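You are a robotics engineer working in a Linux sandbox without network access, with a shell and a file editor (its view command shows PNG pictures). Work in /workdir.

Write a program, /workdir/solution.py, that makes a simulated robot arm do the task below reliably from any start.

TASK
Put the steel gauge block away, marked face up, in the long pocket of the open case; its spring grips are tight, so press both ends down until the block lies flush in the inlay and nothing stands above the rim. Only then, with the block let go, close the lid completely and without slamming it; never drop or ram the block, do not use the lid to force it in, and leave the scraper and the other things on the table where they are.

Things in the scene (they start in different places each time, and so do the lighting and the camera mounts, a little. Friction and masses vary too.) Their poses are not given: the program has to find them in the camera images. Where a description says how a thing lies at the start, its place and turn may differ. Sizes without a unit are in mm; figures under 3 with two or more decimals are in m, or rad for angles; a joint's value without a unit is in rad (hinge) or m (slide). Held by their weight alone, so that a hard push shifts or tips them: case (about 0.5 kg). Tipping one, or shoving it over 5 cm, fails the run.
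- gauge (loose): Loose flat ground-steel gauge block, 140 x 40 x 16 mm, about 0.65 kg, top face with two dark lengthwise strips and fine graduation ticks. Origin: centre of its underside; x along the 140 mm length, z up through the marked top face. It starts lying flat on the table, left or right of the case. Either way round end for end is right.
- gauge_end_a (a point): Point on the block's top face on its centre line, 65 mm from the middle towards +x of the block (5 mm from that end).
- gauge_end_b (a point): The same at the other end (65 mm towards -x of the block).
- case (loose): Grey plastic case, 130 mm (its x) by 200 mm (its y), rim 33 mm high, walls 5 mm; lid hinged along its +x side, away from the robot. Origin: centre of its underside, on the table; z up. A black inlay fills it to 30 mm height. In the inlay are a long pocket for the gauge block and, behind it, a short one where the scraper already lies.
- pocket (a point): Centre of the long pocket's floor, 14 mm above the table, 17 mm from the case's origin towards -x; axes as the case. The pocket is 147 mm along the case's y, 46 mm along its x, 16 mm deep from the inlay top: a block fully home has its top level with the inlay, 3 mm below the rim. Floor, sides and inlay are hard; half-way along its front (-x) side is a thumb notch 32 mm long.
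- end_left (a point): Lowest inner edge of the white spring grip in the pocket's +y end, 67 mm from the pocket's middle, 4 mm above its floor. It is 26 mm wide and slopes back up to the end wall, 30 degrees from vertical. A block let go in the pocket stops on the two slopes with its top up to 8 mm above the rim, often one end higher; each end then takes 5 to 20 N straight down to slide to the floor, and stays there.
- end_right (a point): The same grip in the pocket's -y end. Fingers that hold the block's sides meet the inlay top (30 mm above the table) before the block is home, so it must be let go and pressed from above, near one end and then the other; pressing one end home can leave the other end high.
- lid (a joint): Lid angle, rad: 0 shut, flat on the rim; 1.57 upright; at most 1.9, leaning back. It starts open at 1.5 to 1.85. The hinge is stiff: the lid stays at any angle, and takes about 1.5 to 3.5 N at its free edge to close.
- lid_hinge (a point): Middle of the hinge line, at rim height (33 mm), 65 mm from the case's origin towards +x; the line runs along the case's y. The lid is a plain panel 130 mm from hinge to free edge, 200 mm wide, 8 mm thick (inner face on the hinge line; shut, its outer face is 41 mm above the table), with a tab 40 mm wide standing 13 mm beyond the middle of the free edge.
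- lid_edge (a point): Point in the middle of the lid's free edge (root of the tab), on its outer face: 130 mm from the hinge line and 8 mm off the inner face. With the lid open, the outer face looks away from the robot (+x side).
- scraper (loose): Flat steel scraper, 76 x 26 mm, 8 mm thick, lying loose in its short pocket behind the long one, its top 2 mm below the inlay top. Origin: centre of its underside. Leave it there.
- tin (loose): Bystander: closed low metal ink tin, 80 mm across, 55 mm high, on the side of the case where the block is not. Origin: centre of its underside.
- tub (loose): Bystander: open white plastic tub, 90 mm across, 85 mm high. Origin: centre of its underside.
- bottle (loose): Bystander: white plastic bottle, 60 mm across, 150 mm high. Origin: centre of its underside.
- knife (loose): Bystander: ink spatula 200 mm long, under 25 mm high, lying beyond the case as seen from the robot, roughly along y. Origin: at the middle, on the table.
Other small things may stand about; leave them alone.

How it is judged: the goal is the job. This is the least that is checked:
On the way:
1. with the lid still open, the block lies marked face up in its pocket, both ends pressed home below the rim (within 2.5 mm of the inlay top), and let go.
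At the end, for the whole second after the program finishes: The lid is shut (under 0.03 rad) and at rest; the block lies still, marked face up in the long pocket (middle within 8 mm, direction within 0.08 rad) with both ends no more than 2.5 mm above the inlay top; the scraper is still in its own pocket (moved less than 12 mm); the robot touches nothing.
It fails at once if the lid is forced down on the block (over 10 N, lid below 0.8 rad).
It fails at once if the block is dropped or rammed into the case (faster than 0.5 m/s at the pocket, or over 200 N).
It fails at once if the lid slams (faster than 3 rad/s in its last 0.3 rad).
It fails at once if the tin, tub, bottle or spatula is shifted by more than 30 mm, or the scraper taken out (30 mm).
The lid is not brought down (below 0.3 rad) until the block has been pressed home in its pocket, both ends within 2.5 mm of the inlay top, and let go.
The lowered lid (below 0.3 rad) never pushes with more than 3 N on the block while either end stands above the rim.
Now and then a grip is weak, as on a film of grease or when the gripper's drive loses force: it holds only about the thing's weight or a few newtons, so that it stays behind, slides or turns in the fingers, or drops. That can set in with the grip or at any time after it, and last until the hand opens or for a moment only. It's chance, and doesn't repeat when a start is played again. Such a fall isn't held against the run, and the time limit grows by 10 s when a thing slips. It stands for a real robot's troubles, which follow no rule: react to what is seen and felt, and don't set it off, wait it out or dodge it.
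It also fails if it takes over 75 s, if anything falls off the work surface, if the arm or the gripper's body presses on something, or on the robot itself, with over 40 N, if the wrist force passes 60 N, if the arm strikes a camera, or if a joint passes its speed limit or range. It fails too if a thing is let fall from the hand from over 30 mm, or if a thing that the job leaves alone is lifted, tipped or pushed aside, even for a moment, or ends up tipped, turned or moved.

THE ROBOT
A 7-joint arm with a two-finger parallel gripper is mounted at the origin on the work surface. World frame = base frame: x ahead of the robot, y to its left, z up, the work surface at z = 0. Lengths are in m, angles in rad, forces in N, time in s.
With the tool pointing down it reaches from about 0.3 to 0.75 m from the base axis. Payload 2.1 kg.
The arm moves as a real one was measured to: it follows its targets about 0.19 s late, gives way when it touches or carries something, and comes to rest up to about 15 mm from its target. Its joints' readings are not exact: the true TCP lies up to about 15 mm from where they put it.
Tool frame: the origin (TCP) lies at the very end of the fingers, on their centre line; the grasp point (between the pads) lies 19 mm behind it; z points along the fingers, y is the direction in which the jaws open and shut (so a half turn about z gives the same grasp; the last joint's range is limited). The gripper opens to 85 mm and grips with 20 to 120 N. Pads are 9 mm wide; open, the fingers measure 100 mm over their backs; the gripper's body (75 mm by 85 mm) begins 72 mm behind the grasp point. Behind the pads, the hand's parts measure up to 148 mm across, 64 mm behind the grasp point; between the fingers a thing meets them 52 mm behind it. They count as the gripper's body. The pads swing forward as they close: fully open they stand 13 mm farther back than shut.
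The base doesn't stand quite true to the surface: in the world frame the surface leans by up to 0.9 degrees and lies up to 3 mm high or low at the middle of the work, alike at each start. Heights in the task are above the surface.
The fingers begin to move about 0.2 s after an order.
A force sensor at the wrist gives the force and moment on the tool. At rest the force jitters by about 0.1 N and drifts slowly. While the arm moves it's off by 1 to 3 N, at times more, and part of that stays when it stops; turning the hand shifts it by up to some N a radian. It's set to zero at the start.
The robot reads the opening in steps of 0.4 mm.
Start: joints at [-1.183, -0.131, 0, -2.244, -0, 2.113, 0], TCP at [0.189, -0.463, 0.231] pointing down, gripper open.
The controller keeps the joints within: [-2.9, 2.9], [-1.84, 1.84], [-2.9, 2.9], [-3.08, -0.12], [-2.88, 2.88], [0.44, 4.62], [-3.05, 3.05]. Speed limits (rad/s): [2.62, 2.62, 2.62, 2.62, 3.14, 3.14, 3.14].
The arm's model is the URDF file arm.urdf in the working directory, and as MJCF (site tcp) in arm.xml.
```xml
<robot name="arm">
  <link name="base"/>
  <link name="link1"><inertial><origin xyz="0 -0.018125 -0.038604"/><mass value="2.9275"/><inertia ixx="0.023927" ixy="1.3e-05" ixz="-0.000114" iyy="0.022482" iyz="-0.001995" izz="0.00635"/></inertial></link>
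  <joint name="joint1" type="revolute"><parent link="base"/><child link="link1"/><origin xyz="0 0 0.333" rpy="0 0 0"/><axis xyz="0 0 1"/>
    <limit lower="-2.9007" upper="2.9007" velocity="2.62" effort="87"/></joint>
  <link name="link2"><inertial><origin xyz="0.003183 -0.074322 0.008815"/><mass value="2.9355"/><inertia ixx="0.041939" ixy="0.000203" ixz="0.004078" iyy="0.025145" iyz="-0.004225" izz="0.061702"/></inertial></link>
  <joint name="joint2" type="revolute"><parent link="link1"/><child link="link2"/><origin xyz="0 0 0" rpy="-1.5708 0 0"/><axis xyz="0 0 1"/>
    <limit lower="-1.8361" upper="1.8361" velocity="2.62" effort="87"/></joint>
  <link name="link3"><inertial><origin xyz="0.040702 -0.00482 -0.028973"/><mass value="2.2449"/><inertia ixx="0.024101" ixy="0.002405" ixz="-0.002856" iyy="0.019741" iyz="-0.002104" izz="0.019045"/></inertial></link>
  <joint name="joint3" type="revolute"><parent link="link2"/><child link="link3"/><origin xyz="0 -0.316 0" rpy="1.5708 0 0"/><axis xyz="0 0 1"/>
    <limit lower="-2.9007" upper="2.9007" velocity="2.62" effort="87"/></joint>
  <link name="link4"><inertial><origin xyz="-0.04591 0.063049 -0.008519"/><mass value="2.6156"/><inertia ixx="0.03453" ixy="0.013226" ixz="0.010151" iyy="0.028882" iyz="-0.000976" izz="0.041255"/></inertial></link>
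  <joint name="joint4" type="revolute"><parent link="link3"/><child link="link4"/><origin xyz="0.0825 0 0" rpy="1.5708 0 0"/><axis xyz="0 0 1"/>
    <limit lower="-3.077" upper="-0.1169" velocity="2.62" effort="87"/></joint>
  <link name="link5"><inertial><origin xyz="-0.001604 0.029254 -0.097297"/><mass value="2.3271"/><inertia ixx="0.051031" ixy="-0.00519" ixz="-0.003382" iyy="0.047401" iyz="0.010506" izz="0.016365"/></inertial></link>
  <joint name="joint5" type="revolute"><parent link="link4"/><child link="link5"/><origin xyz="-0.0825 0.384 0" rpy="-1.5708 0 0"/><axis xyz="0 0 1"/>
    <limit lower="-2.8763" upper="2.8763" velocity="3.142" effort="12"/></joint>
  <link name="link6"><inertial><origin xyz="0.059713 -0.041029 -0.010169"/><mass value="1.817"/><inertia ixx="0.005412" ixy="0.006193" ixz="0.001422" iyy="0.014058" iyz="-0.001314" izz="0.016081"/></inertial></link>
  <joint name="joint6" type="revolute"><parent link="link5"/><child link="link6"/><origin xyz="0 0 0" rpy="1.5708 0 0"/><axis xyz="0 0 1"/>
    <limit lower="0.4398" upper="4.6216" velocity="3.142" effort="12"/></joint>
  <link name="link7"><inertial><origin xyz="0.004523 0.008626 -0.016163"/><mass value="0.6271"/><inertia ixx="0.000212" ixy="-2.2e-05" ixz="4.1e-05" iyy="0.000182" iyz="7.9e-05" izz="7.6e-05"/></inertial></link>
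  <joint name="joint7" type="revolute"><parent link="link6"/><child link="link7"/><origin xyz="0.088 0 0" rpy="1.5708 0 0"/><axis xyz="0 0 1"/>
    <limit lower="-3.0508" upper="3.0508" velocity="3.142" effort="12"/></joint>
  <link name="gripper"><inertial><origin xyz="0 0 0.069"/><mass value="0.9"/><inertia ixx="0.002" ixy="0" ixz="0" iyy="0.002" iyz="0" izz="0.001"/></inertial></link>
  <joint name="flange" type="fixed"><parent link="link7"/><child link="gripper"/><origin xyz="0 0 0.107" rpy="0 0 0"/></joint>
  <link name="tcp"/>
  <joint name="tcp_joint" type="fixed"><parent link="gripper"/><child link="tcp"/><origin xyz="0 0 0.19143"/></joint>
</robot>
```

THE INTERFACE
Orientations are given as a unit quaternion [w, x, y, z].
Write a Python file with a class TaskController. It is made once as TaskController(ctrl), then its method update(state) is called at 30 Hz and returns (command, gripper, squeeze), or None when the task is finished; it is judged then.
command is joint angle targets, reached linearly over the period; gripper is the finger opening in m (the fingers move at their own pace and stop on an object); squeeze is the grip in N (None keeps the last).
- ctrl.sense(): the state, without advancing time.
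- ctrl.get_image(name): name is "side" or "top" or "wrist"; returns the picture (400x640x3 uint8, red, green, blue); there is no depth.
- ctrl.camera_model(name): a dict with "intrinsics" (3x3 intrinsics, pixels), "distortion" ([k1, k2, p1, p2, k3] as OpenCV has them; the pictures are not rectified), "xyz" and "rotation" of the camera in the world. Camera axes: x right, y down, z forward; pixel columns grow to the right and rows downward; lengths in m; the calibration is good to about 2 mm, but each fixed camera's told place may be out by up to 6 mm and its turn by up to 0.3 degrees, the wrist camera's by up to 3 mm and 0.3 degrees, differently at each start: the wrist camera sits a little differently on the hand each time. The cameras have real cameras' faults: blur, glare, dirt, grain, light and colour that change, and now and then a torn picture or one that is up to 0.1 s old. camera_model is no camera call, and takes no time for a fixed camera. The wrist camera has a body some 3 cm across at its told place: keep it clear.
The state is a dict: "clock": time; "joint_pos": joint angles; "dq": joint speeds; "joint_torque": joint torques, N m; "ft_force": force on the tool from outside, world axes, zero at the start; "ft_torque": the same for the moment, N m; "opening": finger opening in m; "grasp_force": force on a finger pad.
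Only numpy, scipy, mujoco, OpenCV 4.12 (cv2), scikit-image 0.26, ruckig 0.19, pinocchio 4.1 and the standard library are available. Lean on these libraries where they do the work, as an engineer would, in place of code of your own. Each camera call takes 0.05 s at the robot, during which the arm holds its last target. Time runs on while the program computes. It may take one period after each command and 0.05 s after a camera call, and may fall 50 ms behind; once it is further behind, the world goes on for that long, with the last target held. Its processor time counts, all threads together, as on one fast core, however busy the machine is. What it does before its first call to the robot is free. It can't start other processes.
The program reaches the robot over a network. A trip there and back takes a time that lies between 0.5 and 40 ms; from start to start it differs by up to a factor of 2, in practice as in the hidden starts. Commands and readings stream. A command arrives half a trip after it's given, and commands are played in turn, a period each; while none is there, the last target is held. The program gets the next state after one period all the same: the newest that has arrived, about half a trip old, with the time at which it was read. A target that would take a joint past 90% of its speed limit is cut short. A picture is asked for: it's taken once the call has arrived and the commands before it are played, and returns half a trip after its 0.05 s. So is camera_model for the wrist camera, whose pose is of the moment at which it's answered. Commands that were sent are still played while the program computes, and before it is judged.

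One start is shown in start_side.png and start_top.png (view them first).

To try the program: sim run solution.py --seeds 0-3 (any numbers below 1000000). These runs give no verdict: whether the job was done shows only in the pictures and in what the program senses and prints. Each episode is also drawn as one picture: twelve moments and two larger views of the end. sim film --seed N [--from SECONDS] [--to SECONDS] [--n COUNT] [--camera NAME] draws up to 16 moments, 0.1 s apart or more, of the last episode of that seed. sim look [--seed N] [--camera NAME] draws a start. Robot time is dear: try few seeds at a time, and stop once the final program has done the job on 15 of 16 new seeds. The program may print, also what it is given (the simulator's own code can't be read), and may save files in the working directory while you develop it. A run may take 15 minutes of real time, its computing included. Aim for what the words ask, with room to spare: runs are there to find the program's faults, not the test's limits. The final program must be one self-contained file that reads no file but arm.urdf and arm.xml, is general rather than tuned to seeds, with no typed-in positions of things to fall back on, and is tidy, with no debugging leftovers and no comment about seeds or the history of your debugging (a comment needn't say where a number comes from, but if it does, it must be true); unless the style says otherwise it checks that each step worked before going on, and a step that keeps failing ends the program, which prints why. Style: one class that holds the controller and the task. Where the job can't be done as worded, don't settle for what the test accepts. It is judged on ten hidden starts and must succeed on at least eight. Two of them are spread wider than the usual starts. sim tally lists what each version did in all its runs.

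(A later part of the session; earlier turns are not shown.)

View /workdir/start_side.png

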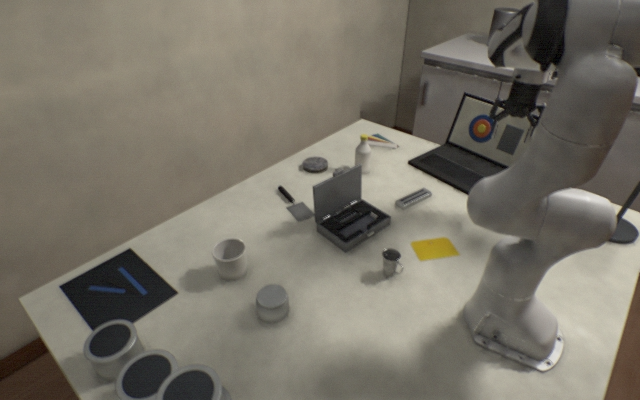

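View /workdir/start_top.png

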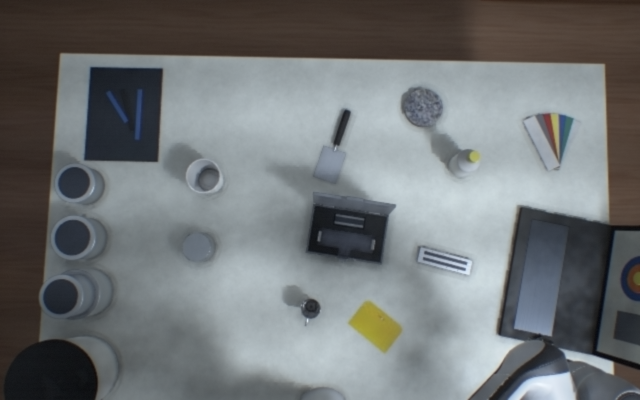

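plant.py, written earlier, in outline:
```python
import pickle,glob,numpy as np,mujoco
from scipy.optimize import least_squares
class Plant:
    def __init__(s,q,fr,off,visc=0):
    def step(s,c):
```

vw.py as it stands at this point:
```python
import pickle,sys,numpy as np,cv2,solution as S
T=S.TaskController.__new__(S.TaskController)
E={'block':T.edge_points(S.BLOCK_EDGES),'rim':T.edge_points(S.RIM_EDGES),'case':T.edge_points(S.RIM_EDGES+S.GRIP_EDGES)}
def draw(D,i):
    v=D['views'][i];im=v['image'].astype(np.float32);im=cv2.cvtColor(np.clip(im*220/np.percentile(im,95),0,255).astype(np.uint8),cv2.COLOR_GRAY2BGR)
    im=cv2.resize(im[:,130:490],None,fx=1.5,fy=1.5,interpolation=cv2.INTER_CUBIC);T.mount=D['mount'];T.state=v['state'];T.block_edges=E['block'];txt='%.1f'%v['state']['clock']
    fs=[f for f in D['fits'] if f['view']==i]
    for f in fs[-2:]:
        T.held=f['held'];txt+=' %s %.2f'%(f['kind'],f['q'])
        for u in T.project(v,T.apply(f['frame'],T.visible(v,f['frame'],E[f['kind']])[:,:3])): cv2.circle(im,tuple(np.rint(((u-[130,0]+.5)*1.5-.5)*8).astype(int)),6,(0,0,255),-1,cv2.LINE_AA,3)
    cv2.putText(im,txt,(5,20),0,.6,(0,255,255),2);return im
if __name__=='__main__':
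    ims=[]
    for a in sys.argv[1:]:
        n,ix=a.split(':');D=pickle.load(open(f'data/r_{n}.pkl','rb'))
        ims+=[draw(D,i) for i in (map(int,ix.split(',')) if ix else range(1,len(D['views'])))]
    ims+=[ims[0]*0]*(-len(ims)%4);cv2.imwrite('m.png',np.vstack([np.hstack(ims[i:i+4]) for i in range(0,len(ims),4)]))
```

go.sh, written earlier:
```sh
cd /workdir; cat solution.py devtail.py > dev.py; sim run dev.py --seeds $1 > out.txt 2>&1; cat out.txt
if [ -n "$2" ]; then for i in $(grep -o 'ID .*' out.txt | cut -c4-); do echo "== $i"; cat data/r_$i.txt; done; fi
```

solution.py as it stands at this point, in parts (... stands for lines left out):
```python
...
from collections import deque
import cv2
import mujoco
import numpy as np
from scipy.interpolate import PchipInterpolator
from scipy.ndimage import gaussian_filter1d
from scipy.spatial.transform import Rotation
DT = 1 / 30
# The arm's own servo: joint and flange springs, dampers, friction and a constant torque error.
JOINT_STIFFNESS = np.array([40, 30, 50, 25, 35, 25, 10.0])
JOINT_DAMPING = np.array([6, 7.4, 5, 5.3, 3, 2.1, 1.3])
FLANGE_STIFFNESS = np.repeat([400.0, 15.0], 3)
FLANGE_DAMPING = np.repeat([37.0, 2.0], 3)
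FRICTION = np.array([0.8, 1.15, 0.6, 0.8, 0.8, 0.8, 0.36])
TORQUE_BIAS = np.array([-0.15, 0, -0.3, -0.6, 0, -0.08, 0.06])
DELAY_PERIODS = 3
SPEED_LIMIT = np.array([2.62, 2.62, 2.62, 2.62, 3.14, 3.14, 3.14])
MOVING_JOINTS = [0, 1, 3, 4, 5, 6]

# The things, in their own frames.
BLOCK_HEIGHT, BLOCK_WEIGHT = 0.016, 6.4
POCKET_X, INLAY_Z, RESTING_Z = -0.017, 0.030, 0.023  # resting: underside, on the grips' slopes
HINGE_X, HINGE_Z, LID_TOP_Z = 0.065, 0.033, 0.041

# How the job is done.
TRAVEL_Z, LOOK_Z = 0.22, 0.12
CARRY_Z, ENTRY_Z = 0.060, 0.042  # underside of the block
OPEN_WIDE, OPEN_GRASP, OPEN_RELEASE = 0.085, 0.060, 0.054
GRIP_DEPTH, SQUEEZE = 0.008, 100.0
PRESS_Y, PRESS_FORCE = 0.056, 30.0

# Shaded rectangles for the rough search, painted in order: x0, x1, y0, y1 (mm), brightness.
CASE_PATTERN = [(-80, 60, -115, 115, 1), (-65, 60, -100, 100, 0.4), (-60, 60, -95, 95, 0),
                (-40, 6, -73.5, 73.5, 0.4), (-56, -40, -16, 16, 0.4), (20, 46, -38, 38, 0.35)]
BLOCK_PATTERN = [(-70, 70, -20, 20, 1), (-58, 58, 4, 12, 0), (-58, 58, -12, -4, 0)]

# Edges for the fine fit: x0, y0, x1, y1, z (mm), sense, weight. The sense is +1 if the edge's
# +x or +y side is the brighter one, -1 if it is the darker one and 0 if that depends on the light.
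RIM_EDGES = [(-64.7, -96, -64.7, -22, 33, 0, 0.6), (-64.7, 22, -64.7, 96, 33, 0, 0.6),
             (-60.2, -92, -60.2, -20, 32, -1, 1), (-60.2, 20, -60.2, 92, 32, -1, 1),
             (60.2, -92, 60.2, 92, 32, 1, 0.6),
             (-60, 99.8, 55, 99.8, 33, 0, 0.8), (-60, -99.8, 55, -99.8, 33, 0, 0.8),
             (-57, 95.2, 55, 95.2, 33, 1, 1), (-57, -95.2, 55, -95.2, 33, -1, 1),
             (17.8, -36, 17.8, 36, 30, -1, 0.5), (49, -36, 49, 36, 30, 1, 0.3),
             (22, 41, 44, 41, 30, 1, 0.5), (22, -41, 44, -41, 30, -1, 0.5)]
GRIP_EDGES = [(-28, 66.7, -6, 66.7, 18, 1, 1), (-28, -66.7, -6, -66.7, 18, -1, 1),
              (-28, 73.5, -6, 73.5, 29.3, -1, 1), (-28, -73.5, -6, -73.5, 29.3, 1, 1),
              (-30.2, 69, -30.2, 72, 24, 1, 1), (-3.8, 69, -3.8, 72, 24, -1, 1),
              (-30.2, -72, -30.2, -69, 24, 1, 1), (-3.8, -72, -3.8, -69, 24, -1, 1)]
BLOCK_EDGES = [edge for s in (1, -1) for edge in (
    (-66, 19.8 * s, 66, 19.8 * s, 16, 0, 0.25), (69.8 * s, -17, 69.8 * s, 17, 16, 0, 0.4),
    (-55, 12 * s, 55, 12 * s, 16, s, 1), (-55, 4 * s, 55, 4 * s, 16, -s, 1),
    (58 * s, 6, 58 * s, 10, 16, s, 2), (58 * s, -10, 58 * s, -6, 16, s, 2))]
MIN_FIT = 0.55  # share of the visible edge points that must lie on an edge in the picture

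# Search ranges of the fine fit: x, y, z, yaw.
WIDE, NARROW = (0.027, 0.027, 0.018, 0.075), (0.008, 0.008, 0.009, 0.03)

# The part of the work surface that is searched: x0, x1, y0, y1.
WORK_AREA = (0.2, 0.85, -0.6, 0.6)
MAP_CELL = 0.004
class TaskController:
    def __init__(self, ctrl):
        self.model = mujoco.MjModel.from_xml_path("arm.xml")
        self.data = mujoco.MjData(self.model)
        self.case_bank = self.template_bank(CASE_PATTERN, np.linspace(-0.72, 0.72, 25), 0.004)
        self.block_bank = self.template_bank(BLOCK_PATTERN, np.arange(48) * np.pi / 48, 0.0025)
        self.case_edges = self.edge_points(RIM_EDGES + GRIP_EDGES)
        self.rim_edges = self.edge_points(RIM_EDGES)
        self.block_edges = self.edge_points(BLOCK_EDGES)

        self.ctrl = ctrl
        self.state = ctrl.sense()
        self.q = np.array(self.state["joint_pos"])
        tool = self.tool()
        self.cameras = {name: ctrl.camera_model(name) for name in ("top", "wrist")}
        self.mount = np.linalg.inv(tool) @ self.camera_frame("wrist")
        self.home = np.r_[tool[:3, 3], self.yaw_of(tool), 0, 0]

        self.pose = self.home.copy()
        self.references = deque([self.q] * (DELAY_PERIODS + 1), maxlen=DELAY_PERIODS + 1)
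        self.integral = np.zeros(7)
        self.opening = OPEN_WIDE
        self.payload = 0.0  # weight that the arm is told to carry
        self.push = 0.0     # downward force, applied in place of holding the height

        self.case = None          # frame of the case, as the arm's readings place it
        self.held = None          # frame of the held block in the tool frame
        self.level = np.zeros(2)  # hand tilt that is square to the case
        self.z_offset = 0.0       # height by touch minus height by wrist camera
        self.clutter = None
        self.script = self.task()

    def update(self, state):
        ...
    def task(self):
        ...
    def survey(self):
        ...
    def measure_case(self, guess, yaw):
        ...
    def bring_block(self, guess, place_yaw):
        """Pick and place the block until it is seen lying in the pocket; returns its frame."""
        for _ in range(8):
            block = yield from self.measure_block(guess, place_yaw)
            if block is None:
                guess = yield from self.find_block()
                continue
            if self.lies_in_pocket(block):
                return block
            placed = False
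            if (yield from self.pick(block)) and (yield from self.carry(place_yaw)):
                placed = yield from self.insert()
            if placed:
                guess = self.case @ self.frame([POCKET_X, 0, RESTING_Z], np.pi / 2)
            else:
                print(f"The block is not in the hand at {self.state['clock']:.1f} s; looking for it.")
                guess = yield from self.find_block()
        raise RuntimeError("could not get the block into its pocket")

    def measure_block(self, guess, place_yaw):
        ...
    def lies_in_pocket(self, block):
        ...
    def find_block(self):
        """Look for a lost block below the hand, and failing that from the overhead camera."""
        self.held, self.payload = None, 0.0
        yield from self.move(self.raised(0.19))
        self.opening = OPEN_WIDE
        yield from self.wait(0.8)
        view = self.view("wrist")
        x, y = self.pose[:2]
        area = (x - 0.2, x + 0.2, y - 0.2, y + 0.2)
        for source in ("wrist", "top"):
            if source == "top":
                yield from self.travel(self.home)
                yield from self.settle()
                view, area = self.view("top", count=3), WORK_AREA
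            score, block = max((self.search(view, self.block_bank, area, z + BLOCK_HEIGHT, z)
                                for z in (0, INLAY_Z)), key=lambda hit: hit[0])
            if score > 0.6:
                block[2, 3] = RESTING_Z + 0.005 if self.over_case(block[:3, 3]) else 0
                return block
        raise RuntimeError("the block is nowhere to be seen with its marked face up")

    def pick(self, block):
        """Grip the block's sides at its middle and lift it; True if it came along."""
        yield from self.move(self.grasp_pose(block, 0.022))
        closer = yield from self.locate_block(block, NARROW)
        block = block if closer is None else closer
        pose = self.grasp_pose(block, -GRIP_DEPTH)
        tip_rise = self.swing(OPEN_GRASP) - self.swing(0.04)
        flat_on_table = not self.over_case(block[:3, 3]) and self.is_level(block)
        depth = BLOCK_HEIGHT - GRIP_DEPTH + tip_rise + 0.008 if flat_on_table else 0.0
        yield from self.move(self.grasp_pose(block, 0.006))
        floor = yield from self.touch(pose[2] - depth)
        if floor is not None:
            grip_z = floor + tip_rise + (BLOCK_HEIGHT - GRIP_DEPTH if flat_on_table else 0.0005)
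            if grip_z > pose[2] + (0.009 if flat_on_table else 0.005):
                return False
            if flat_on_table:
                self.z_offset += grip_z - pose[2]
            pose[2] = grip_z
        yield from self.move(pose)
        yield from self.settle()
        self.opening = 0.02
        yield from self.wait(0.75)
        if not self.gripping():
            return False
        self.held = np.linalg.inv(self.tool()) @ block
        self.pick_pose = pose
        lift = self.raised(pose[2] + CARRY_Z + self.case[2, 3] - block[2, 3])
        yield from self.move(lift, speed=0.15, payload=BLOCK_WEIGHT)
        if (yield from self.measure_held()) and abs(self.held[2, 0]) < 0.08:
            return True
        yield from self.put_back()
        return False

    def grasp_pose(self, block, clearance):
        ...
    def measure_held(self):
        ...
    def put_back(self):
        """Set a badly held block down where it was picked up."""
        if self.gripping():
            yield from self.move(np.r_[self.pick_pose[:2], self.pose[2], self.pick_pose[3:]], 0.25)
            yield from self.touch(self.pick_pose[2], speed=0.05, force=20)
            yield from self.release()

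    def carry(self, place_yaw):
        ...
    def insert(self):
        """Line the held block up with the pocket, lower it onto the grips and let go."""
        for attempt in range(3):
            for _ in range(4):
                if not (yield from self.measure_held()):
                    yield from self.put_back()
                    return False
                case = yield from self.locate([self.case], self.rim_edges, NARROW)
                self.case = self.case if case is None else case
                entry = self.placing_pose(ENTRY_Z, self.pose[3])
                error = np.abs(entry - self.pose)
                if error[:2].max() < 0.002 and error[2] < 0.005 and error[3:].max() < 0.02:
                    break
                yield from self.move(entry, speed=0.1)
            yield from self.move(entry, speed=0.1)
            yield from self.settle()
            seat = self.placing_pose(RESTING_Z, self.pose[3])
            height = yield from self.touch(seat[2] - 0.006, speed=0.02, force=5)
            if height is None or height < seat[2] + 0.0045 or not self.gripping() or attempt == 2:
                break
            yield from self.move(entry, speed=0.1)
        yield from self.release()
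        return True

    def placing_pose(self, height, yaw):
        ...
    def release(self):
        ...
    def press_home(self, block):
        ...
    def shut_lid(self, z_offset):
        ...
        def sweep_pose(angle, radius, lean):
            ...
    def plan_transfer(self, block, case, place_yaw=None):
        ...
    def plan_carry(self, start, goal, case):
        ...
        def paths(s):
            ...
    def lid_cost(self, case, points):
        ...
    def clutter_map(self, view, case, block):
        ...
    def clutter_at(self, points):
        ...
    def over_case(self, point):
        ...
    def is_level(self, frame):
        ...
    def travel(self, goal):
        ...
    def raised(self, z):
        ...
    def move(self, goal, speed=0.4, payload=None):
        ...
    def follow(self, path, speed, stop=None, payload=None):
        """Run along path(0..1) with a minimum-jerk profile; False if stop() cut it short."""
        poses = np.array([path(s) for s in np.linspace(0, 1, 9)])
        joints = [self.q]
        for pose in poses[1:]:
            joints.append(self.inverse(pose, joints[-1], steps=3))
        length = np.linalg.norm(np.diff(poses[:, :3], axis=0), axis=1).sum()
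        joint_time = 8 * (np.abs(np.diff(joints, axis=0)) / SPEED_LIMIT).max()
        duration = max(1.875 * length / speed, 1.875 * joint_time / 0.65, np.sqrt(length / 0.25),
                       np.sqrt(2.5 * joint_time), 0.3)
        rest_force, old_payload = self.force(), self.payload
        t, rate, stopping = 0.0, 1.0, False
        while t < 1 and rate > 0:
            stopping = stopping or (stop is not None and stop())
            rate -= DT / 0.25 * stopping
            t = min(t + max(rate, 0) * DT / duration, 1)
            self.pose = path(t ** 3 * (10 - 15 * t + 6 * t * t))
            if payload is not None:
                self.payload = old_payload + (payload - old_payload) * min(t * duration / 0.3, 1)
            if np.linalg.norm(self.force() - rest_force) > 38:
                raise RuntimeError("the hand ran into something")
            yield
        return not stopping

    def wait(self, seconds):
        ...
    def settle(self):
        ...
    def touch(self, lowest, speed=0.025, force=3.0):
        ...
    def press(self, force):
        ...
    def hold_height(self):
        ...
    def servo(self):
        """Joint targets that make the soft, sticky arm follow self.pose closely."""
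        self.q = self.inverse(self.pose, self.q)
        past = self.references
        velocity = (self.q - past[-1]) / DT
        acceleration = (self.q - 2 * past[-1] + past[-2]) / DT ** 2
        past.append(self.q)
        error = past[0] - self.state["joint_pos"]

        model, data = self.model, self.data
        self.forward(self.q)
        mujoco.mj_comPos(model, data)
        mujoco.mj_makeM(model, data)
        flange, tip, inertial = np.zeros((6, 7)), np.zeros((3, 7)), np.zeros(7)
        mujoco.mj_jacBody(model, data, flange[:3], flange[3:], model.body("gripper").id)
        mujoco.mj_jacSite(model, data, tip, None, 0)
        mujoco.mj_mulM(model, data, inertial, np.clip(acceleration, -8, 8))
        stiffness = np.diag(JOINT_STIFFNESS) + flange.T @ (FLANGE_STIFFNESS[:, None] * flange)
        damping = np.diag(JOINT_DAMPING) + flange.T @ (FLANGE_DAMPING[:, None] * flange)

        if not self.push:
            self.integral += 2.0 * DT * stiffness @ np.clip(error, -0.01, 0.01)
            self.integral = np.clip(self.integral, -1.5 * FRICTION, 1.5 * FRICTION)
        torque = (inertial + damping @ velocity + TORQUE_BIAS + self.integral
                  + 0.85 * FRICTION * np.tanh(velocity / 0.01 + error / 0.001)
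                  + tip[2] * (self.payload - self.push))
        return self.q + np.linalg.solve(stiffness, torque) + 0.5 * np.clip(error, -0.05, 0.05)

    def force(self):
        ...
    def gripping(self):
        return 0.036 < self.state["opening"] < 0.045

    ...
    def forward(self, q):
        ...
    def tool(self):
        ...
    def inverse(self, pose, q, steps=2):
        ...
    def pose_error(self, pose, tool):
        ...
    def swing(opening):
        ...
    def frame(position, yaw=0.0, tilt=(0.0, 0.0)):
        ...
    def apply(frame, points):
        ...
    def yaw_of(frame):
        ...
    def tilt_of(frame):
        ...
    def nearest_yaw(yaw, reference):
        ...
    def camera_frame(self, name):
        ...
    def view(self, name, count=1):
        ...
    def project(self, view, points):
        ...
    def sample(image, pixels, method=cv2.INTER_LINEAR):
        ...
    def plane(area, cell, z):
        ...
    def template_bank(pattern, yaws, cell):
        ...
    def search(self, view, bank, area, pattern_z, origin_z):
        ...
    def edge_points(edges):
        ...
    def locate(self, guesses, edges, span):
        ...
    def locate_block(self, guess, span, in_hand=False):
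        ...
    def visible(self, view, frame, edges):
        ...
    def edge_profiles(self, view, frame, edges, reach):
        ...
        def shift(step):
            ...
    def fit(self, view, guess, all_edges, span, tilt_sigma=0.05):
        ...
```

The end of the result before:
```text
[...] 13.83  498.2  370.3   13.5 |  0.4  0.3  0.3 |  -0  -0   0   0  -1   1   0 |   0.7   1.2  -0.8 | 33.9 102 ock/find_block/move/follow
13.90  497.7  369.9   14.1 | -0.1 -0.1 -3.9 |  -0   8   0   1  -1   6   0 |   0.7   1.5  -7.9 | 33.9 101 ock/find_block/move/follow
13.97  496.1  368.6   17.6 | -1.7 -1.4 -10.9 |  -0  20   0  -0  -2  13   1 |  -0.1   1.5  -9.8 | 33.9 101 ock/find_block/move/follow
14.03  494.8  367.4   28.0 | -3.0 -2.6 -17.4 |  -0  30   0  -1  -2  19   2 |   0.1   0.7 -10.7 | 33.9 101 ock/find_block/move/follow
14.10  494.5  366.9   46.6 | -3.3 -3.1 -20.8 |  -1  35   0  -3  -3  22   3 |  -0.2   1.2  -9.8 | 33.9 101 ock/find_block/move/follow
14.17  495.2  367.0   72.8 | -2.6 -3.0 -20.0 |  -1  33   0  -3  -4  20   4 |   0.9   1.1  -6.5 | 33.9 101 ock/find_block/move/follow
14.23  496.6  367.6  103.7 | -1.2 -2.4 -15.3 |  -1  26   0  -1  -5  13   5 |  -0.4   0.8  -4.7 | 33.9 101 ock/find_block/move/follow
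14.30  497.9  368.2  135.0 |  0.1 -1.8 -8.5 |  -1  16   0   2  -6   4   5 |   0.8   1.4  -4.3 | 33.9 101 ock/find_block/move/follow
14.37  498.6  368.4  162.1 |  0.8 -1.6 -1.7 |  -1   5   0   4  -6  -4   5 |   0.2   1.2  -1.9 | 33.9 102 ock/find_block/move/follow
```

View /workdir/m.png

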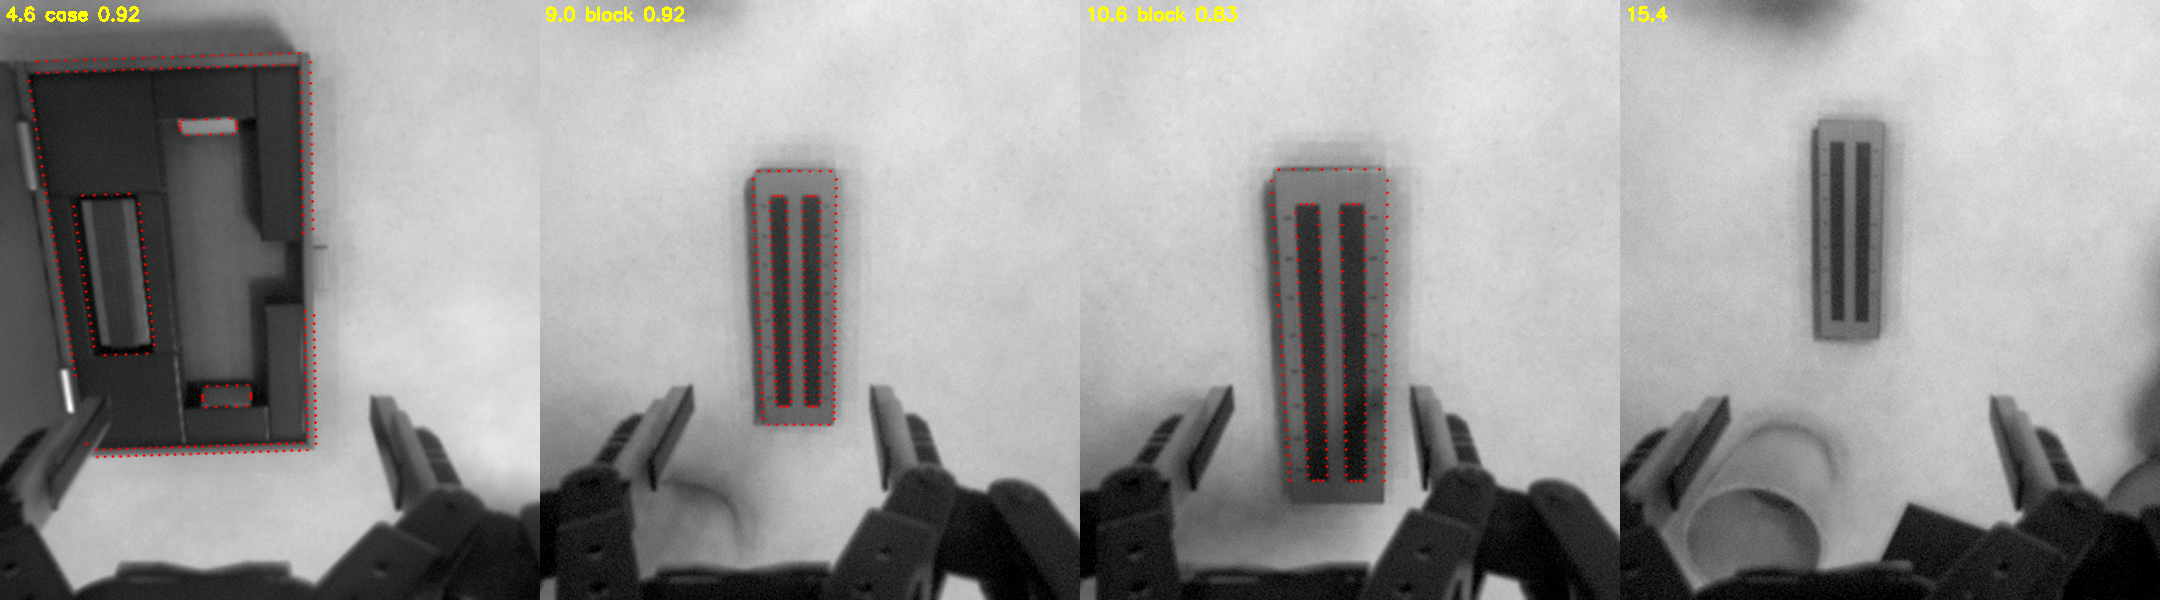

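```bash
cd /workdir; cat > id2.py <<'E'
import pickle,numpy as np,mujoco
from plant import *
D=pickle.load(open('data/r_4178_19.pkl','rb'))
segs=[]
for a,b in((0,12.2),(15.6,20.3),(24,29.6)):
    log=[l for l in D['log'] if a<=l['clock']<=b];t=np.array([l['clock'] for l in log]);q=np.array([l['joint_pos'] for l in log]);c=np.array([l['cmd'] for l in log])
    tc=t.copy();tc[:-1]=t[1:]-1/30
    segs.append((t,q,c,tc))
def res(x):
    out=[]
    for t,q,c,tc in segs:
        P=Plant(q[0],abs(x[:7]),x[7:14],x[15:22]);P.m.dof_armature[:]+=x[22:29];P.m.dof_armature[:]=np.maximum(P.m.dof_armature,.01);P.Kx=P.Kx*np.repeat(x[30:32],3);P.Dx=P.Dx*np.repeat(x[32:34],3);P.Kq=P.Kq*x[34]
        T=np.arange(t[0],t[-1]+.01,1/300);C=np.stack([np.interp(T-x[14],tc,c[:,j]) for j in range(7)],1);Q=[];f=C[0].copy();al=1-np.exp(-1/300/max(x[29],1e-3))
        for cc in C: Q.append(P.d.qpos.copy());f+=al*(cc-f);P.step(f)
        Q=np.array(Q);out.append((np.stack([np.interp(t,T,Q[:,j]) for j in range(7)],1)-q).ravel()*1000)
    return np.r_[np.concatenate(out),(x-x0)*5]
x0=np.r_[.8,1.15,.6,.8,.8,.8,.36,-.15,.01,-.3,-.6,.01,-.08,.06,.07,2,1.4,.1,.3,.1,.1,.3,np.zeros(7)+.02,.03,1,1,1,1,1]
print(res(x0)[:-35].reshape(-1,7).std(0))
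s=least_squares(res,x0,diff_step=1e-2,max_nfev=12,loss='soft_l1',f_scale=2);x=s.x
print(x[:7],x[7:14],x[14],x[15:22],x[22:29],x[29:],s.fun[:-35].reshape(-1,7).std(0),sep='\n');np.save('plant.npy',x)
E
time python id2.py &
cat > blk.py <<'E'
import pickle,sys,numpy as np,solution as S
from vw import T,E
np.set_printoptions(precision=2,suppress=True,linewidth=200)
D=pickle.load(open('data/r_4178_19.pkl','rb'));T.mount=D['mount'];T.block_edges=E['block'];T.held=None
ids=np.concatenate([[k]*len(T.edge_points([e])) for k,e in enumerate(S.BLOCK_EDGES)]);ed=np.c_[E['block'],]
for f in D['fits'][1:9]:
    v=dict(D['views'][f['view']]);v['image']=v['image'].astype(np.float32);T.state=v['state']
    g=T.frame(f['frame'][:3,3],T.yaw_of(f['frame']))
    q,F=T.fit(v,g,E['block'],S.NARROW,.001)
    st,J=T.edge_profiles(v,F,ed,3);s=np.arange(-3,3.1,.5);k=np.clip(st.argmax(1),1,11);i=np.arange(len(k));a,b,c=st[i,k-1],st[i,k],st[i,k+1];d=s[k]+(c-a)/4/np.maximum(2*b-a-c,1e-4)
    d=d/np.abs((J[:,:3]*ed[:,3:6]).sum(1))*1e3
    print(F[:3,3]*1e3,round(q,2),np.array([np.median(d[ids==j]) for j in range(12)]),np.array([np.polyfit(ed[ids==j,0],d[ids==j],1)[0]*.11 for j in(2,3,8,9)]))
E
python blk.py; wait
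```

```text
[501.28 369.41   5.96] 0.96 [ 0.16  0.23  0.3  -0.62 -0.16 -0.16  0.51 -1.88 -0.42  0.19 -0.02  0.3 ] [ 0.15  0.01 -0.03 -0.04]
[498.7  370.23   6.16] 0.8 [-0.06 -0.13  0.25 -0.64  0.08 -0.25  0.57 -1.42 -0.43  0.23 -0.    0.19] [0.23 0.38 0.08 0.03]
[485.5  341.98   5.11] 0.91 [ 0.22  0.48  0.3  -0.62 -0.16 -0.16  0.4  -0.96 -0.54  0.16  0.06  0.21] [ 0.03  0.02 -0.2   0.02]
[482.76 342.45   9.37] 0.75 [-0.38 -2.88  0.13 -0.62 -2.71 -3.15  1.05 -0.58 -0.11  0.41 -0.07  0.06] [ 0.18  0.36 -0.08  0.06]
[478.44 294.31   4.06] 0.96 [ 0.11  0.61  0.37 -0.57 -0.2  -0.17  0.41 -1.06 -0.46  0.18  0.02  0.3 ] [ 0.07 -0.08 -0.12 -0.01]
[474.96 295.52   8.75] 0.78 [-0.4  -3.05  0.15 -0.63 -2.84 -2.71  1.06 -1.22 -0.13  0.37 -0.07  0.08] [ 0.13  0.24  0.06 -0.  ]
[464.92 268.17   4.03] 0.96 [ 0.3   0.15  0.4  -0.54  0.03 -0.46  0.5  -1.13 -0.43  0.09 -0.05  0.19] [ 0.06  0.22 -0.19 -0.  ]
[462.11 268.58   8.49] 0.73 [-0.42 -3.29  0.11 -0.65 -2.41 -2.49  1.   -0.49 -0.13  0.36 -0.05  0.09] [ 0.16  0.37 -0.08  0.21]
[1.846 4.467 1.061 4.338 1.393 2.914 4.136]
[0.791 1.157 0.618 0.808 0.833 0.789 0.365]
[-0.121  0.032 -0.287 -0.569  0.06  -0.127  0.089]
0.10117691182424927
[1.998 1.4   0.1   0.302 0.102 0.093 0.317]
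[0.022 0.001 0.02  0.006 0.012 0.031 0.025]
[0.004 1.014 0.991 1.018 1.003 0.999]
[1.759 4.401 0.834 4.208 0.853 2.25  1.33 ]

real	0m38.674s
user	0m40.427s
sys	0m0.164s
```

```bash
cd /workdir; cat > id3.py <<'E'
exec(open('id2.py').read().split('x0=np.r_')[0])
x=x0=np.load('plant.npy');t,q,c,tc=segs[0];r=res(x)[:len(t)*7].reshape(-1,7)
for i in range(len(t)):
    if 2.9<t[i]<4.3 or 4.5<t[i]<5.3: print('%.3f'%t[i],r[i,[1,3,5]].round(1),(q[i,[1,3,5]]*1e3).round(0),(c[i,[1,3,5]]*1e3).round(0))
E
python id3.py
```

```text
2.917 [-3.3 -3.1  0.9] [  -64. -2199.  2134.] [  -56. -2187.  2115.]
2.950 [-3.3 -3.   0.9] [  -64. -2198.  2134.] [  -49. -2189.  2132.]
2.983 [-3.3 -3.   0.9] [  -64. -2198.  2134.] [  -39. -2213.  2172.]
3.017 [-3.3 -2.9  0.9] [  -64. -2198.  2134.] [  -27. -2232.  2198.]
3.050 [-3.3 -2.9  0.9] [  -64. -2198.  2134.] [  -10. -2244.  2223.]
3.083 [-3.3 -3.   0.9] [  -64. -2198.  2134.] [    7. -2257.  2250.]
3.117 [-3.2 -3.   1. ] [  -63. -2199.  2135.] [   24. -2270.  2280.]
3.150 [-3.  -3.2  0.9] [  -60. -2201.  2140.] [   42. -2281.  2311.]
3.183 [-2.7 -3.5  0.8] [  -55. -2206.  2150.] [   59. -2291.  2339.]
3.217 [-2.4 -3.8  0.7] [  -49. -2214.  2164.] [   74. -2298.  2365.]
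3.250 [-2.2 -4.1  0.6] [  -39. -2224.  2185.] [   86. -2304.  2386.]
3.283 [-2.2 -4.4  0.4] [  -28. -2236.  2209.] [   93. -2309.  2402.]
3.317 [-2.2 -4.8  0.4] [  -14. -2248.  2236.] [   95. -2313.  2412.]
3.350 [-2.6 -5.2  0.3] [    2. -2261.  2265.] [   92. -2316.  2417.]
3.383 [-3.1 -5.6  0.3] [   20. -2273.  2294.] [   84. -2319.  2418.]
3.417 [-3.7 -6.   0.5] [   37. -2284.  2321.] [   73. -2321.  2414.]
3.450 [-4.4 -6.3  0.6] [   55. -2292.  2345.] [   62. -2323.  2407.]
3.483 [-5.1 -6.4  0.7] [   70. -2299.  2365.] [   60. -2311.  2394.]
3.517 [-5.7 -6.4  1. ] [   83. -2303.  2381.] [   35. -2309.  2344.]
3.550 [-6.1 -6.1  1.1] [   92. -2305.  2391.] [   42. -2307.  2346.]
3.583 [-6.4 -5.9  1.5] [   98. -2306.  2396.] [   56. -2306.  2353.]
3.617 [-6.7 -5.8  1.5] [  100. -2306.  2397.] [   59. -2306.  2355.]
3.650 [-6.4 -5.2  1.4] [   98. -2305.  2396.] [   60. -2306.  2355.]
3.683 [-5.8 -4.7  1.5] [   94. -2304.  2393.] [   59. -2310.  2358.]
3.717 [-4.9 -4.2  1.6] [   89. -2302.  2389.] [   55. -2321.  2365.]
3.750 [-3.8 -3.7  1.8] [   85. -2301.  2386.] [   56. -2329.  2381.]
3.783 [-2.8 -3.3  2.1] [   80. -2301.  2383.] [   82. -2321.  2412.]
3.817 [-1.8 -3.2  2.6] [   77. -2301.  2381.] [   85. -2321.  2413.]
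3.850 [-1.  -3.1  3.1] [   74. -2301.  2379.] [   87. -2321.  2414.]
3.883 [-0.2 -2.7  3.1] [   73. -2302.  2379.] [   89. -2320.  2414.]
3.917 [ 0.1 -2.8  3.1] [   72. -2302.  2379.] [   90. -2319.  2415.]
3.950 [-0.1 -2.9  3.1] [   73. -2302.  2379.] [   92. -2316.  2414.]
3.983 [-0.3 -2.9  3. ] [   74. -2303.  2379.] [   95. -2310.  2411.]
4.017 [-0.5 -2.7  2.6] [   76. -2304.  2380.] [   98. -2304.  2408.]
4.050 [-0.8 -2.5  2.1] [   78. -2304.  2381.] [   98. -2302.  2407.]
4.083 [-1.  -2.3  1.7] [   80. -2305.  2381.] [   98. -2301.  2407.]
4.117 [-1.3 -2.3  1.5] [   82. -2305.  2382.] [   94. -2303.  2406.]
4.150 [-1.6 -2.3  1.3] [   83. -2305.  2384.] [   76. -2313.  2402.]
4.183 [-1.8 -2.3  1.1] [   85. -2305.  2385.] [   71. -2313.  2391.]
4.217 [-2.  -2.3  1. ] [   86. -2305.  2386.] [   69. -2309.  2372.]
4.250 [-2.1 -2.3  0.9] [   86. -2305.  2386.] [   68. -2307.  2366.]
4.283 [-2.  -2.2  1. ] [   86. -2305.  2386.] [   68. -2307.  2366.]
4.517 [ 0.4 -1.2  1. ] [   81. -2304.  2386.] [   91. -2293.  2369.]
4.550 [ 0.6 -1.1  1. ] [   81. -2304.  2386.] [   92. -2292.  2369.]
4.583 [ 0.6 -1.2  0.9] [   81. -2304.  2386.] [   84. -2294.  2362.]
4.808 [ 0.5 -1.2  1. ] [   81. -2304.  2386.] [   41. -2305.  2342.]
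4.842 [ 0.6 -1.1  1. ] [   81. -2304.  2386.] [   14. -2304.  2320.]
4.875 [ 0.6 -1.   1. ] [   81. -2304.  2386.] [  -10. -2299.  2296.]
4.908 [ 0.6 -0.9  1. ] [   81. -2304.  2386.] [  -31. -2292.  2269.]
4.942 [ 0.4 -0.8  1. ] [   80. -2303.  2384.] [  -49. -2280.  2240.]
4.975 [ 0.  -0.6  1.2] [   77. -2302.  2379.] [  -63. -2266.  2211.]
5.008 [-0.5 -0.4  1.2] [   70. -2299.  2369.] [  -71. -2249.  2183.]
5.042 [-1.1 -0.3  1.2] [   61. -2294.  2354.] [  -76. -2232.  2158.]
5.075 [-1.7 -0.2  1.3] [   49. -2287.  2334.] [  -77. -2216.  2137.]
5.108 [-2.2 -0.3  1.2] [   34. -2279.  2311.] [  -75. -2202.  2120.]
5.142 [-2.8 -0.5  1.1] [   18. -2268.  2284.] [  -71. -2192.  2109.]
5.175 [-3.3 -0.9  1.1] [    1. -2256.  2255.] [  -66. -2186.  2103.]
5.208 [-3.7 -1.4  1. ] [  -15. -2243.  2226.] [  -61. -2184.  2102.]
5.242 [-4.  -1.9  0.9] [  -30. -2230.  2199.] [  -56. -2187.  2106.]
5.275 [-4.  -2.5  0.9] [  -44. -2217.  2174.] [  -52. -2192.  2112.]
```

```bash
cd /workdir; python - <<'E'
s=open('solution.py').read()
a=s.index("        past = self.references\n");b=s.index("        model, data = self.model")
s=s[:a]+'''        self.references.append(self.q)
        before, now, after = list(self.references)[-3:]
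        velocity = (after - before) / (2 * DT)
        acceleration = (after - 2 * now + before) / DT ** 2
        error = self.references[0] - self.state["joint_pos"]

'''+s[b:]
s=s.replace("self.forward(self.q)\n        mujoco.mj_comPos(model","self.forward(now)\n        mujoco.mj_comPos(model").replace("return self.q + np.linalg.solve(stiffness, torque) + 0.5 *","return now + np.linalg.solve(stiffness, torque) + ERROR_GAIN *")
s=s.replace("DELAY_PERIODS = 3","DELAY_PERIODS = 4\nERROR_GAIN, INTEGRAL_GAIN, FRICTION_SHARE, FRICTION_WIDTH = 0.5, 2.0, 0.85, 0.001").replace("+= 2.0 * DT","+= INTEGRAL_GAIN * DT").replace("0.85 * FRICTION *","FRICTION_SHARE * FRICTION *").replace("error / 0.001","error / FRICTION_WIDTH")
s=s.replace("(-55, 12 * s, 55, 12 * s, 16, s, 1), (-55, 4 * s, 55, 4 * s, 16, -s, 1)","(-55, 12.4 * s, 55, 12.4 * s, 16, s, 1), (-55, 3.6 * s, 55, 3.6 * s, 16, -s, 1)").replace("(58 * s, 6, 58 * s, 10, 16, s, 2), (58 * s, -10, 58 * s, -6, 16, s, 2)","(57.7 * s, 6, 57.7 * s, 10, 16, s, 2), (57.7 * s, -10, 57.7 * s, -6, 16, s, 2)").replace("(-58, 58, 4, 12, 0), (-58, 58, -12, -4, 0)","(-58, 58, 3.6, 12.4, 0), (-58, 58, -12.4, -3.6, 0)")
open('solution.py','w').write(s)
E
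cat > tune2.py <<'E'
import numpy as np,itertools,pickle,solution as S
from plant import Plant
from multiprocessing import Pool
np.set_printoptions(precision=2,suppress=True,linewidth=200)
x=np.load('plant.npy');D=pickle.load(open('data/p0_0_1469.pkl','rb'))
class C:
    def sense(s): return D['st']
    def camera_model(s,n): return D[n]['model']
S.TaskController.template_bank=staticmethod(lambda *a:None)
def trial(par,seed):
    S.ERROR_GAIN,S.INTEGRAL_GAIN,S.FRICTION_SHARE,S.FRICTION_WIDTH=par
    rng=np.random.default_rng(seed);k=S.TaskController(C());pl=Plant(k.q,x[:7]*rng.uniform(.85,1.15,7),x[7:14]+x[:7]*rng.normal(0,.1,7),x[15:22]);pl.m.dof_armature[:]+=x[22:29];ts=[];fe=[]
    def script():
        for g in([.55,0,.22,-1.4],[.55,0,.12,-1.4],[.553,.002,.1,-1.39],[.553,0,.22,-1.4],[.45,.35,.22,.9],[.45,.35,.12,.9],[.448,.352,.045,.91],[.45,.351,.03,.9]):
            yield from k.move(g+[0,0]);t=k.state['clock'];yield from k.settle();ts.append(k.state['clock']-t);yield from k.wait(.2);e=k.pose_error(k.pose,k.tool());fe.append([np.linalg.norm(e[:3])*1e3,np.linalg.norm(e[3:])*1e3])
    k.script=script();cm=[k.q]*6;lag=rng.uniform(.09,.12)*30;err=[]
    for i in range(6,9999):
        r=k.update(dict(clock=i/30,joint_pos=pl.d.qpos.copy(),dq=pl.d.qvel.copy(),ft_force=np.zeros(3)))
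        if r is None:break
        cm.append(r[0]);err.append(np.linalg.norm(k.forward(k.references[0])[:3,3]-k.tool()[:3,3])*1e3)
        for s in range(10):
            u=i+s/10-lag;j=int(u);pl.step(cm[j]+(cm[j+1]-cm[j])*(u-j))
    return np.r_[max(err),np.mean(ts),np.mean(fe,0),np.max(fe,0)]
def f(p): return np.mean([trial(p,s) for s in range(5)],0)
ps=list(itertools.product((0,.25,.5),(.7,2),(.7,.85,.95),(.001,.002)))
for p,r in zip(ps,Pool(4).map(f,ps)): print(p,r)
E
OMP_NUM_THREADS=1 python tune2.py
```

```text
(0, 0.7, 0.7, 0.001) [7.3  0.72 1.1  5.05 1.78 7.62]
(0, 0.7, 0.7, 0.002) [7.32 0.72 1.23 5.34 1.98 7.93]
(0, 0.7, 0.85, 0.001) [5.37 0.49 0.94 3.43 1.41 6.55]
(0, 0.7, 0.85, 0.002) [5.44 0.53 1.06 3.79 1.65 6.78]
(0, 0.7, 0.95, 0.001) [4.22 0.41 0.86 2.33 1.27 5.41]
(0, 0.7, 0.95, 0.002) [4.26 0.45 1.02 2.86 1.45 5.58]
(0, 2, 0.7, 0.001) [7.32 0.69 0.74 2.47 1.15 4.37]
(0, 2, 0.7, 0.002) [7.82 0.72 0.93 3.33 1.45 5.05]
(0, 2, 0.85, 0.001) [5.57 0.56 0.74 2.1  1.01 3.84]
(0, 2, 0.85, 0.002) [5.89 0.61 0.95 2.81 1.23 4.9 ]
(0, 2, 0.95, 0.001) [4.27 0.44 0.61 1.52 0.85 2.82]
(0, 2, 0.95, 0.002) [4.81 0.56 0.92 2.08 1.11 3.81]
(0.25, 0.7, 0.7, 0.001) [6.37 0.59 1.08 4.43 1.67 6.58]
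(0.25, 0.7, 0.7, 0.002) [6.49 0.63 1.19 4.65 1.74 6.55]
(0.25, 0.7, 0.85, 0.001) [4.73 0.42 0.85 2.85 1.23 5.68]
(0.25, 0.7, 0.85, 0.002) [4.76 0.49 1.03 3.3  1.44 5.93]
(0.25, 0.7, 0.95, 0.001) [3.79 0.33 0.73 1.99 1.06 4.44]
(0.25, 0.7, 0.95, 0.002) [3.79 0.44 0.92 2.54 1.26 5.1 ]
(0.25, 2, 0.7, 0.001) [6.48 0.57 0.69 2.69 1.16 4.23]
(0.25, 2, 0.7, 0.002) [6.96 0.67 0.91 3.1  1.23 4.57]
(0.25, 2, 0.85, 0.001) [4.84 0.4  0.68 2.05 1.   4.03]
(0.25, 2, 0.85, 0.002) [5.23 0.55 0.87 2.5  1.14 4.07]
(0.25, 2, 0.95, 0.001) [3.79 0.33 0.59 1.62 0.84 3.24]
(0.25, 2, 0.95, 0.002) [4.05 0.4  0.79 2.1  1.03 3.66]
(0.5, 0.7, 0.7, 0.001) [5.65 0.48 0.98 3.71 1.43 5.69]
(0.5, 0.7, 0.7, 0.002) [5.74 0.59 1.07 3.97 1.58 5.77]
(0.5, 0.7, 0.85, 0.001) [4.29 0.32 0.74 2.51 1.06 4.83]
(0.5, 0.7, 0.85, 0.002) [4.41 0.37 0.85 2.94 1.18 5.22]
(0.5, 0.7, 0.95, 0.001) [3.54 0.34 0.67 1.81 0.91 3.72]
(0.5, 0.7, 0.95, 0.002) [3.44 0.35 0.78 2.33 1.12 4.44]
(0.5, 2, 0.7, 0.001) [5.65 0.47 0.75 2.61 1.09 4.45]
(0.5, 2, 0.7, 0.002) [5.97 0.56 0.85 3.   1.24 4.77]
(0.5, 2, 0.85, 0.001) [4.28 0.33 0.67 2.03 1.03 4.2 ]
(0.5, 2, 0.85, 0.002) [4.48 0.39 0.72 2.37 1.13 4.22]
(0.5, 2, 0.95, 0.001) [3.59 0.34 0.52 1.45 0.79 3.53]
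(0.5, 2, 0.95, 0.002) [3.79 0.37 0.72 2.17 1.07 3.93]
```

```bash
cd /workdir; python - <<'E'
s=open('solution.py').read()
def R(a,b):
    global s
    assert a in s,a
    s=s.replace(a,b)
R("= 0.5, 2.0, 0.85, 0.001","= 0.35, 1.5, 0.95, 0.001")
R("np.sqrt(length / 0.25)","np.sqrt(length / 0.18)")
R("GRIP_DEPTH, SQUEEZE = 0.008, 100.0","GRIP_DEPTH, SQUEEZE = 0.008, 60.0")
R('''        return 0.036 < self.state["opening"] < 0.045''','''        """True while the fingers are stopped by the block (they flex, so it reads under 40 mm)."""
        return self.opening == OPEN_GRIP and 0.027 < self.state["opening"] < 0.043''')
R("OPEN_WIDE, OPEN_GRASP, OPEN_RELEASE = 0.085, 0.060, 0.054","OPEN_WIDE, OPEN_GRASP, OPEN_RELEASE, OPEN_GRIP = 0.085, 0.060, 0.054, 0.018")
R('''        self.opening = 0.02
''','''        self.opening, self.pick_pose = OPEN_GRIP, pose
''')
R("        self.pick_pose = pose\n","")
R('''        if (yield from self.measure_held()) and abs(self.held[2, 0]) < 0.08:
            return True
        yield from self.put_back()
        return False
''','''        return (yield from self.measure_held()) and abs(self.held[2, 0]) < 0.1
''')
R('''        """Set a badly held block down where it was picked up."""''','''        """Empty the hand: a badly held block is first set down where it was picked up."""''')
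R('''speed=0.05, force=20)
            yield from self.release()''','''speed=0.05, force=20)
        yield from self.release()''')
R('''                    yield from self.put_back()
                    return False''','''                    return False''')
R('''        self.held, self.payload = None, 0.0
        yield from self.move(self.raised(0.19))''','''        yield from self.move(self.raised(0.19))''')
R('''looking for it.")
''','''looking for it.")
                yield from self.put_back()
''')
R("The block is not in the hand at","The block is lost or badly held at")
R("        self.clutter = None\n","        self.pick_pose = None\n        self.clutter = None\n")
open('solution.py','w').write(s)
E
cat > blk.py <<'E'
import pickle,sys,numpy as np,solution as S
from vw import T,E
np.set_printoptions(precision=1,suppress=True,linewidth=200)
D=pickle.load(open('data/r_4178_19.pkl','rb'));T.mount=D['mount'];T.block_edges=E['block'];T.held=None
for f in D['fits'][1:11]:
    v=dict(D['views'][f['view']]);v['image']=v['image'].astype(np.float32);T.state=v['state']
    q,F=T.fit(v,f['guess'],E['block'],f['span']if f['span']!=S.WIDE else S.WIDE);print(round(q,2),F[:3,3]*1e3,T.tilt_of(F)*1e3)
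E
python blk.py; bash go.sh 1 v
```

```text
0.96 [501.3 369.5   5.8] [14.1 -5.2]
0.95 [498.6 370.5   5.9] [29.4  1.2]
0.98 [485.4 342.    5.5] [11.3 -2.8]
0.95 [482.6 342.4   5.1] [17.2 16.8]
0.97 [478.3 294.3   4.5] [ 6.8 -3.6]
0.95 [475.3 295.7   5. ] [22.   1.8]
0.97 [464.6 268.4   4.5] [24.4  6.9]
0.95 [462.  268.8   4.2] [31.  17.3]
0.98 [463.6 218.4   3.3] [18.  -0.7]
0.96 [460.7 220.    3.7] [23.9 10.4]
seed 1: ran (46.38 s, 1.02 s of it while the program computed)
  peaks (forces smoothed over 0.04 s; joint_speed as a share of its limit): {'wrist_N': 33.09, 'joint_speed': 0.64}
  printed:
    Done at 45.1 s: block pressed home, lid shut.
    ID 4178_19
seed 1 drawn, picture: /workdir/pics/film_7_1.png
1 run
== 4178_19
0.2 search 0.89 [544.  52.   0.] 0.240
0.2 search 0.87 [482.5 382.5   0. ] 0.393
3.9 fit case 0.93 [558.1  38.3   1.2] 268 [ -1.  -18.4] 
7.7 fit block 0.96 [501.5 369.5   5.8] 390 [ 9.1 -3.4] 
8.7 fit block 0.95 [498.7 370.6   5.9] 394 [30.7 -3.9] 
10.3 touch 1.0 lowest -7.1 zoff 0.0 [-2.1 -0.2 11. ]
12.8 fit block 0.93 [497.7 369.4  60.6] 392 [44.  -4.6]  inhand [-1.5  0.1 -6.9] -1 [49.  -4.7]
15.7 fit block 0.90 [540.4  34.3  59.9] 1835 [-16.4 -10.4]  incase [-17.1   0.6  59. ] -4 [-12.8  11.7] inhand [-1.6  0.1 -7.7] -7 [61.3  8.1]
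15.8 fit rim 0.81 [557.4  40.1   1. ] 270 [  6.2 -38. ] 
16.6 fit block 0.99 [538.1  36.   43.8] 1850 [ 34.7 -13.8]  incase [-18.    1.   43.6] 8 [33.9 15.7] inhand [-0.9  0.7 -5.7] -1 [ 76.6 -24.8]
16.8 fit rim 0.85 [557.6  40.3   0.2] 270 [  1.  -62.1] 
17.5 fit block 0.99 [538.2  36.   41.8] 1844 [ 17.2 -43.8]  incase [-17.3   0.4  42.8] 3 [20.5 13.2] inhand [-0.7  1.  -4.7] 2 [ 90.7 -45.1]
17.6 fit rim 0.87 [557.5  41.7   0.3] 274 [ 10.6 -63.4] 
18.3 fit block 0.99 [538.3  36.6  41.4] 1846 [ 15.2 -53.9]  incase [-17.2  -0.   42.3] 1 [7.  7.8] inhand [-0.6  1.2 -4.3] 2 [ 98.7 -52. ]
18.4 fit rim 0.87 [557.4  42.1   0.5] 275 [  8.9 -59.3] 
20.1 touch 33.2 lowest 20.8 zoff 0.1 [-2.8  0.6 -1.3]
20.7 fit block 0.99 [538.5  37.1  41.6] 1847 [  7.9 -49.8]  incase [-17.    0.   42.2] 1 [1.6 9.4] inhand [-0.5  1.3 -4. ] 3 [107.7 -54.4]
20.8 fit rim 0.86 [557.2  42.6   0.7] 272 [  9.5 -54.5] 
22.4 touch 33.4 lowest 20.9 zoff 0.1 [-2.6  0.6 -1.4]
23.0 fit block 0.97 [538.5  37.2  41.9] 1843 [  6.4 -44.7]  incase [-17.2  -0.4  42.2] 0 [-0.4 10.3] inhand [-0.6  1.5 -3.6] 3 [117.6 -54.8]
23.1 fit rim 0.81 [557.4  43.4   0.3] 268 [ 13.8 -64.6] 
24.6 touch 33.7 lowest 19.9 zoff 0.1 [-3.   0.8 -1.4]
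27.1 fit rim 0.92 [557.7  39.2   0.6] 257 [ -2.  -20.3] 
27.3 fit block 1.00 [542.   33.6  21.4] 1824 [-38.6 -27.7]  incase [-16.2  -1.6  21.1] -3 [-37.2   2.1]
28.9 touch 33.0 lowest 22.0 zoff 0.1 [-3.7  1.2 10.1]
30.1 press 31.9 incase [-16.3  56.4  32.6] F 29.8
31.8 touch 39.2 lowest 22.8 zoff 0.1 [-1.5  1.2  3.3]
33.0 press 30.1 incase [-19.7 -55.1  30. ] F 41.1
34.9 touch 32.3 lowest 22.0 zoff 0.1 [-5.2  0.7  6.3]
36.1 press 31.4 incase [-15.9  55.7  32.1] F 29.9
43.4 touch 42.6 lowest 35.3 zoff 0.1 [-4.6  1.3  8.6]
44.2 press 42.3 incase [-41.7   0.4  42.7] F 14.2
```

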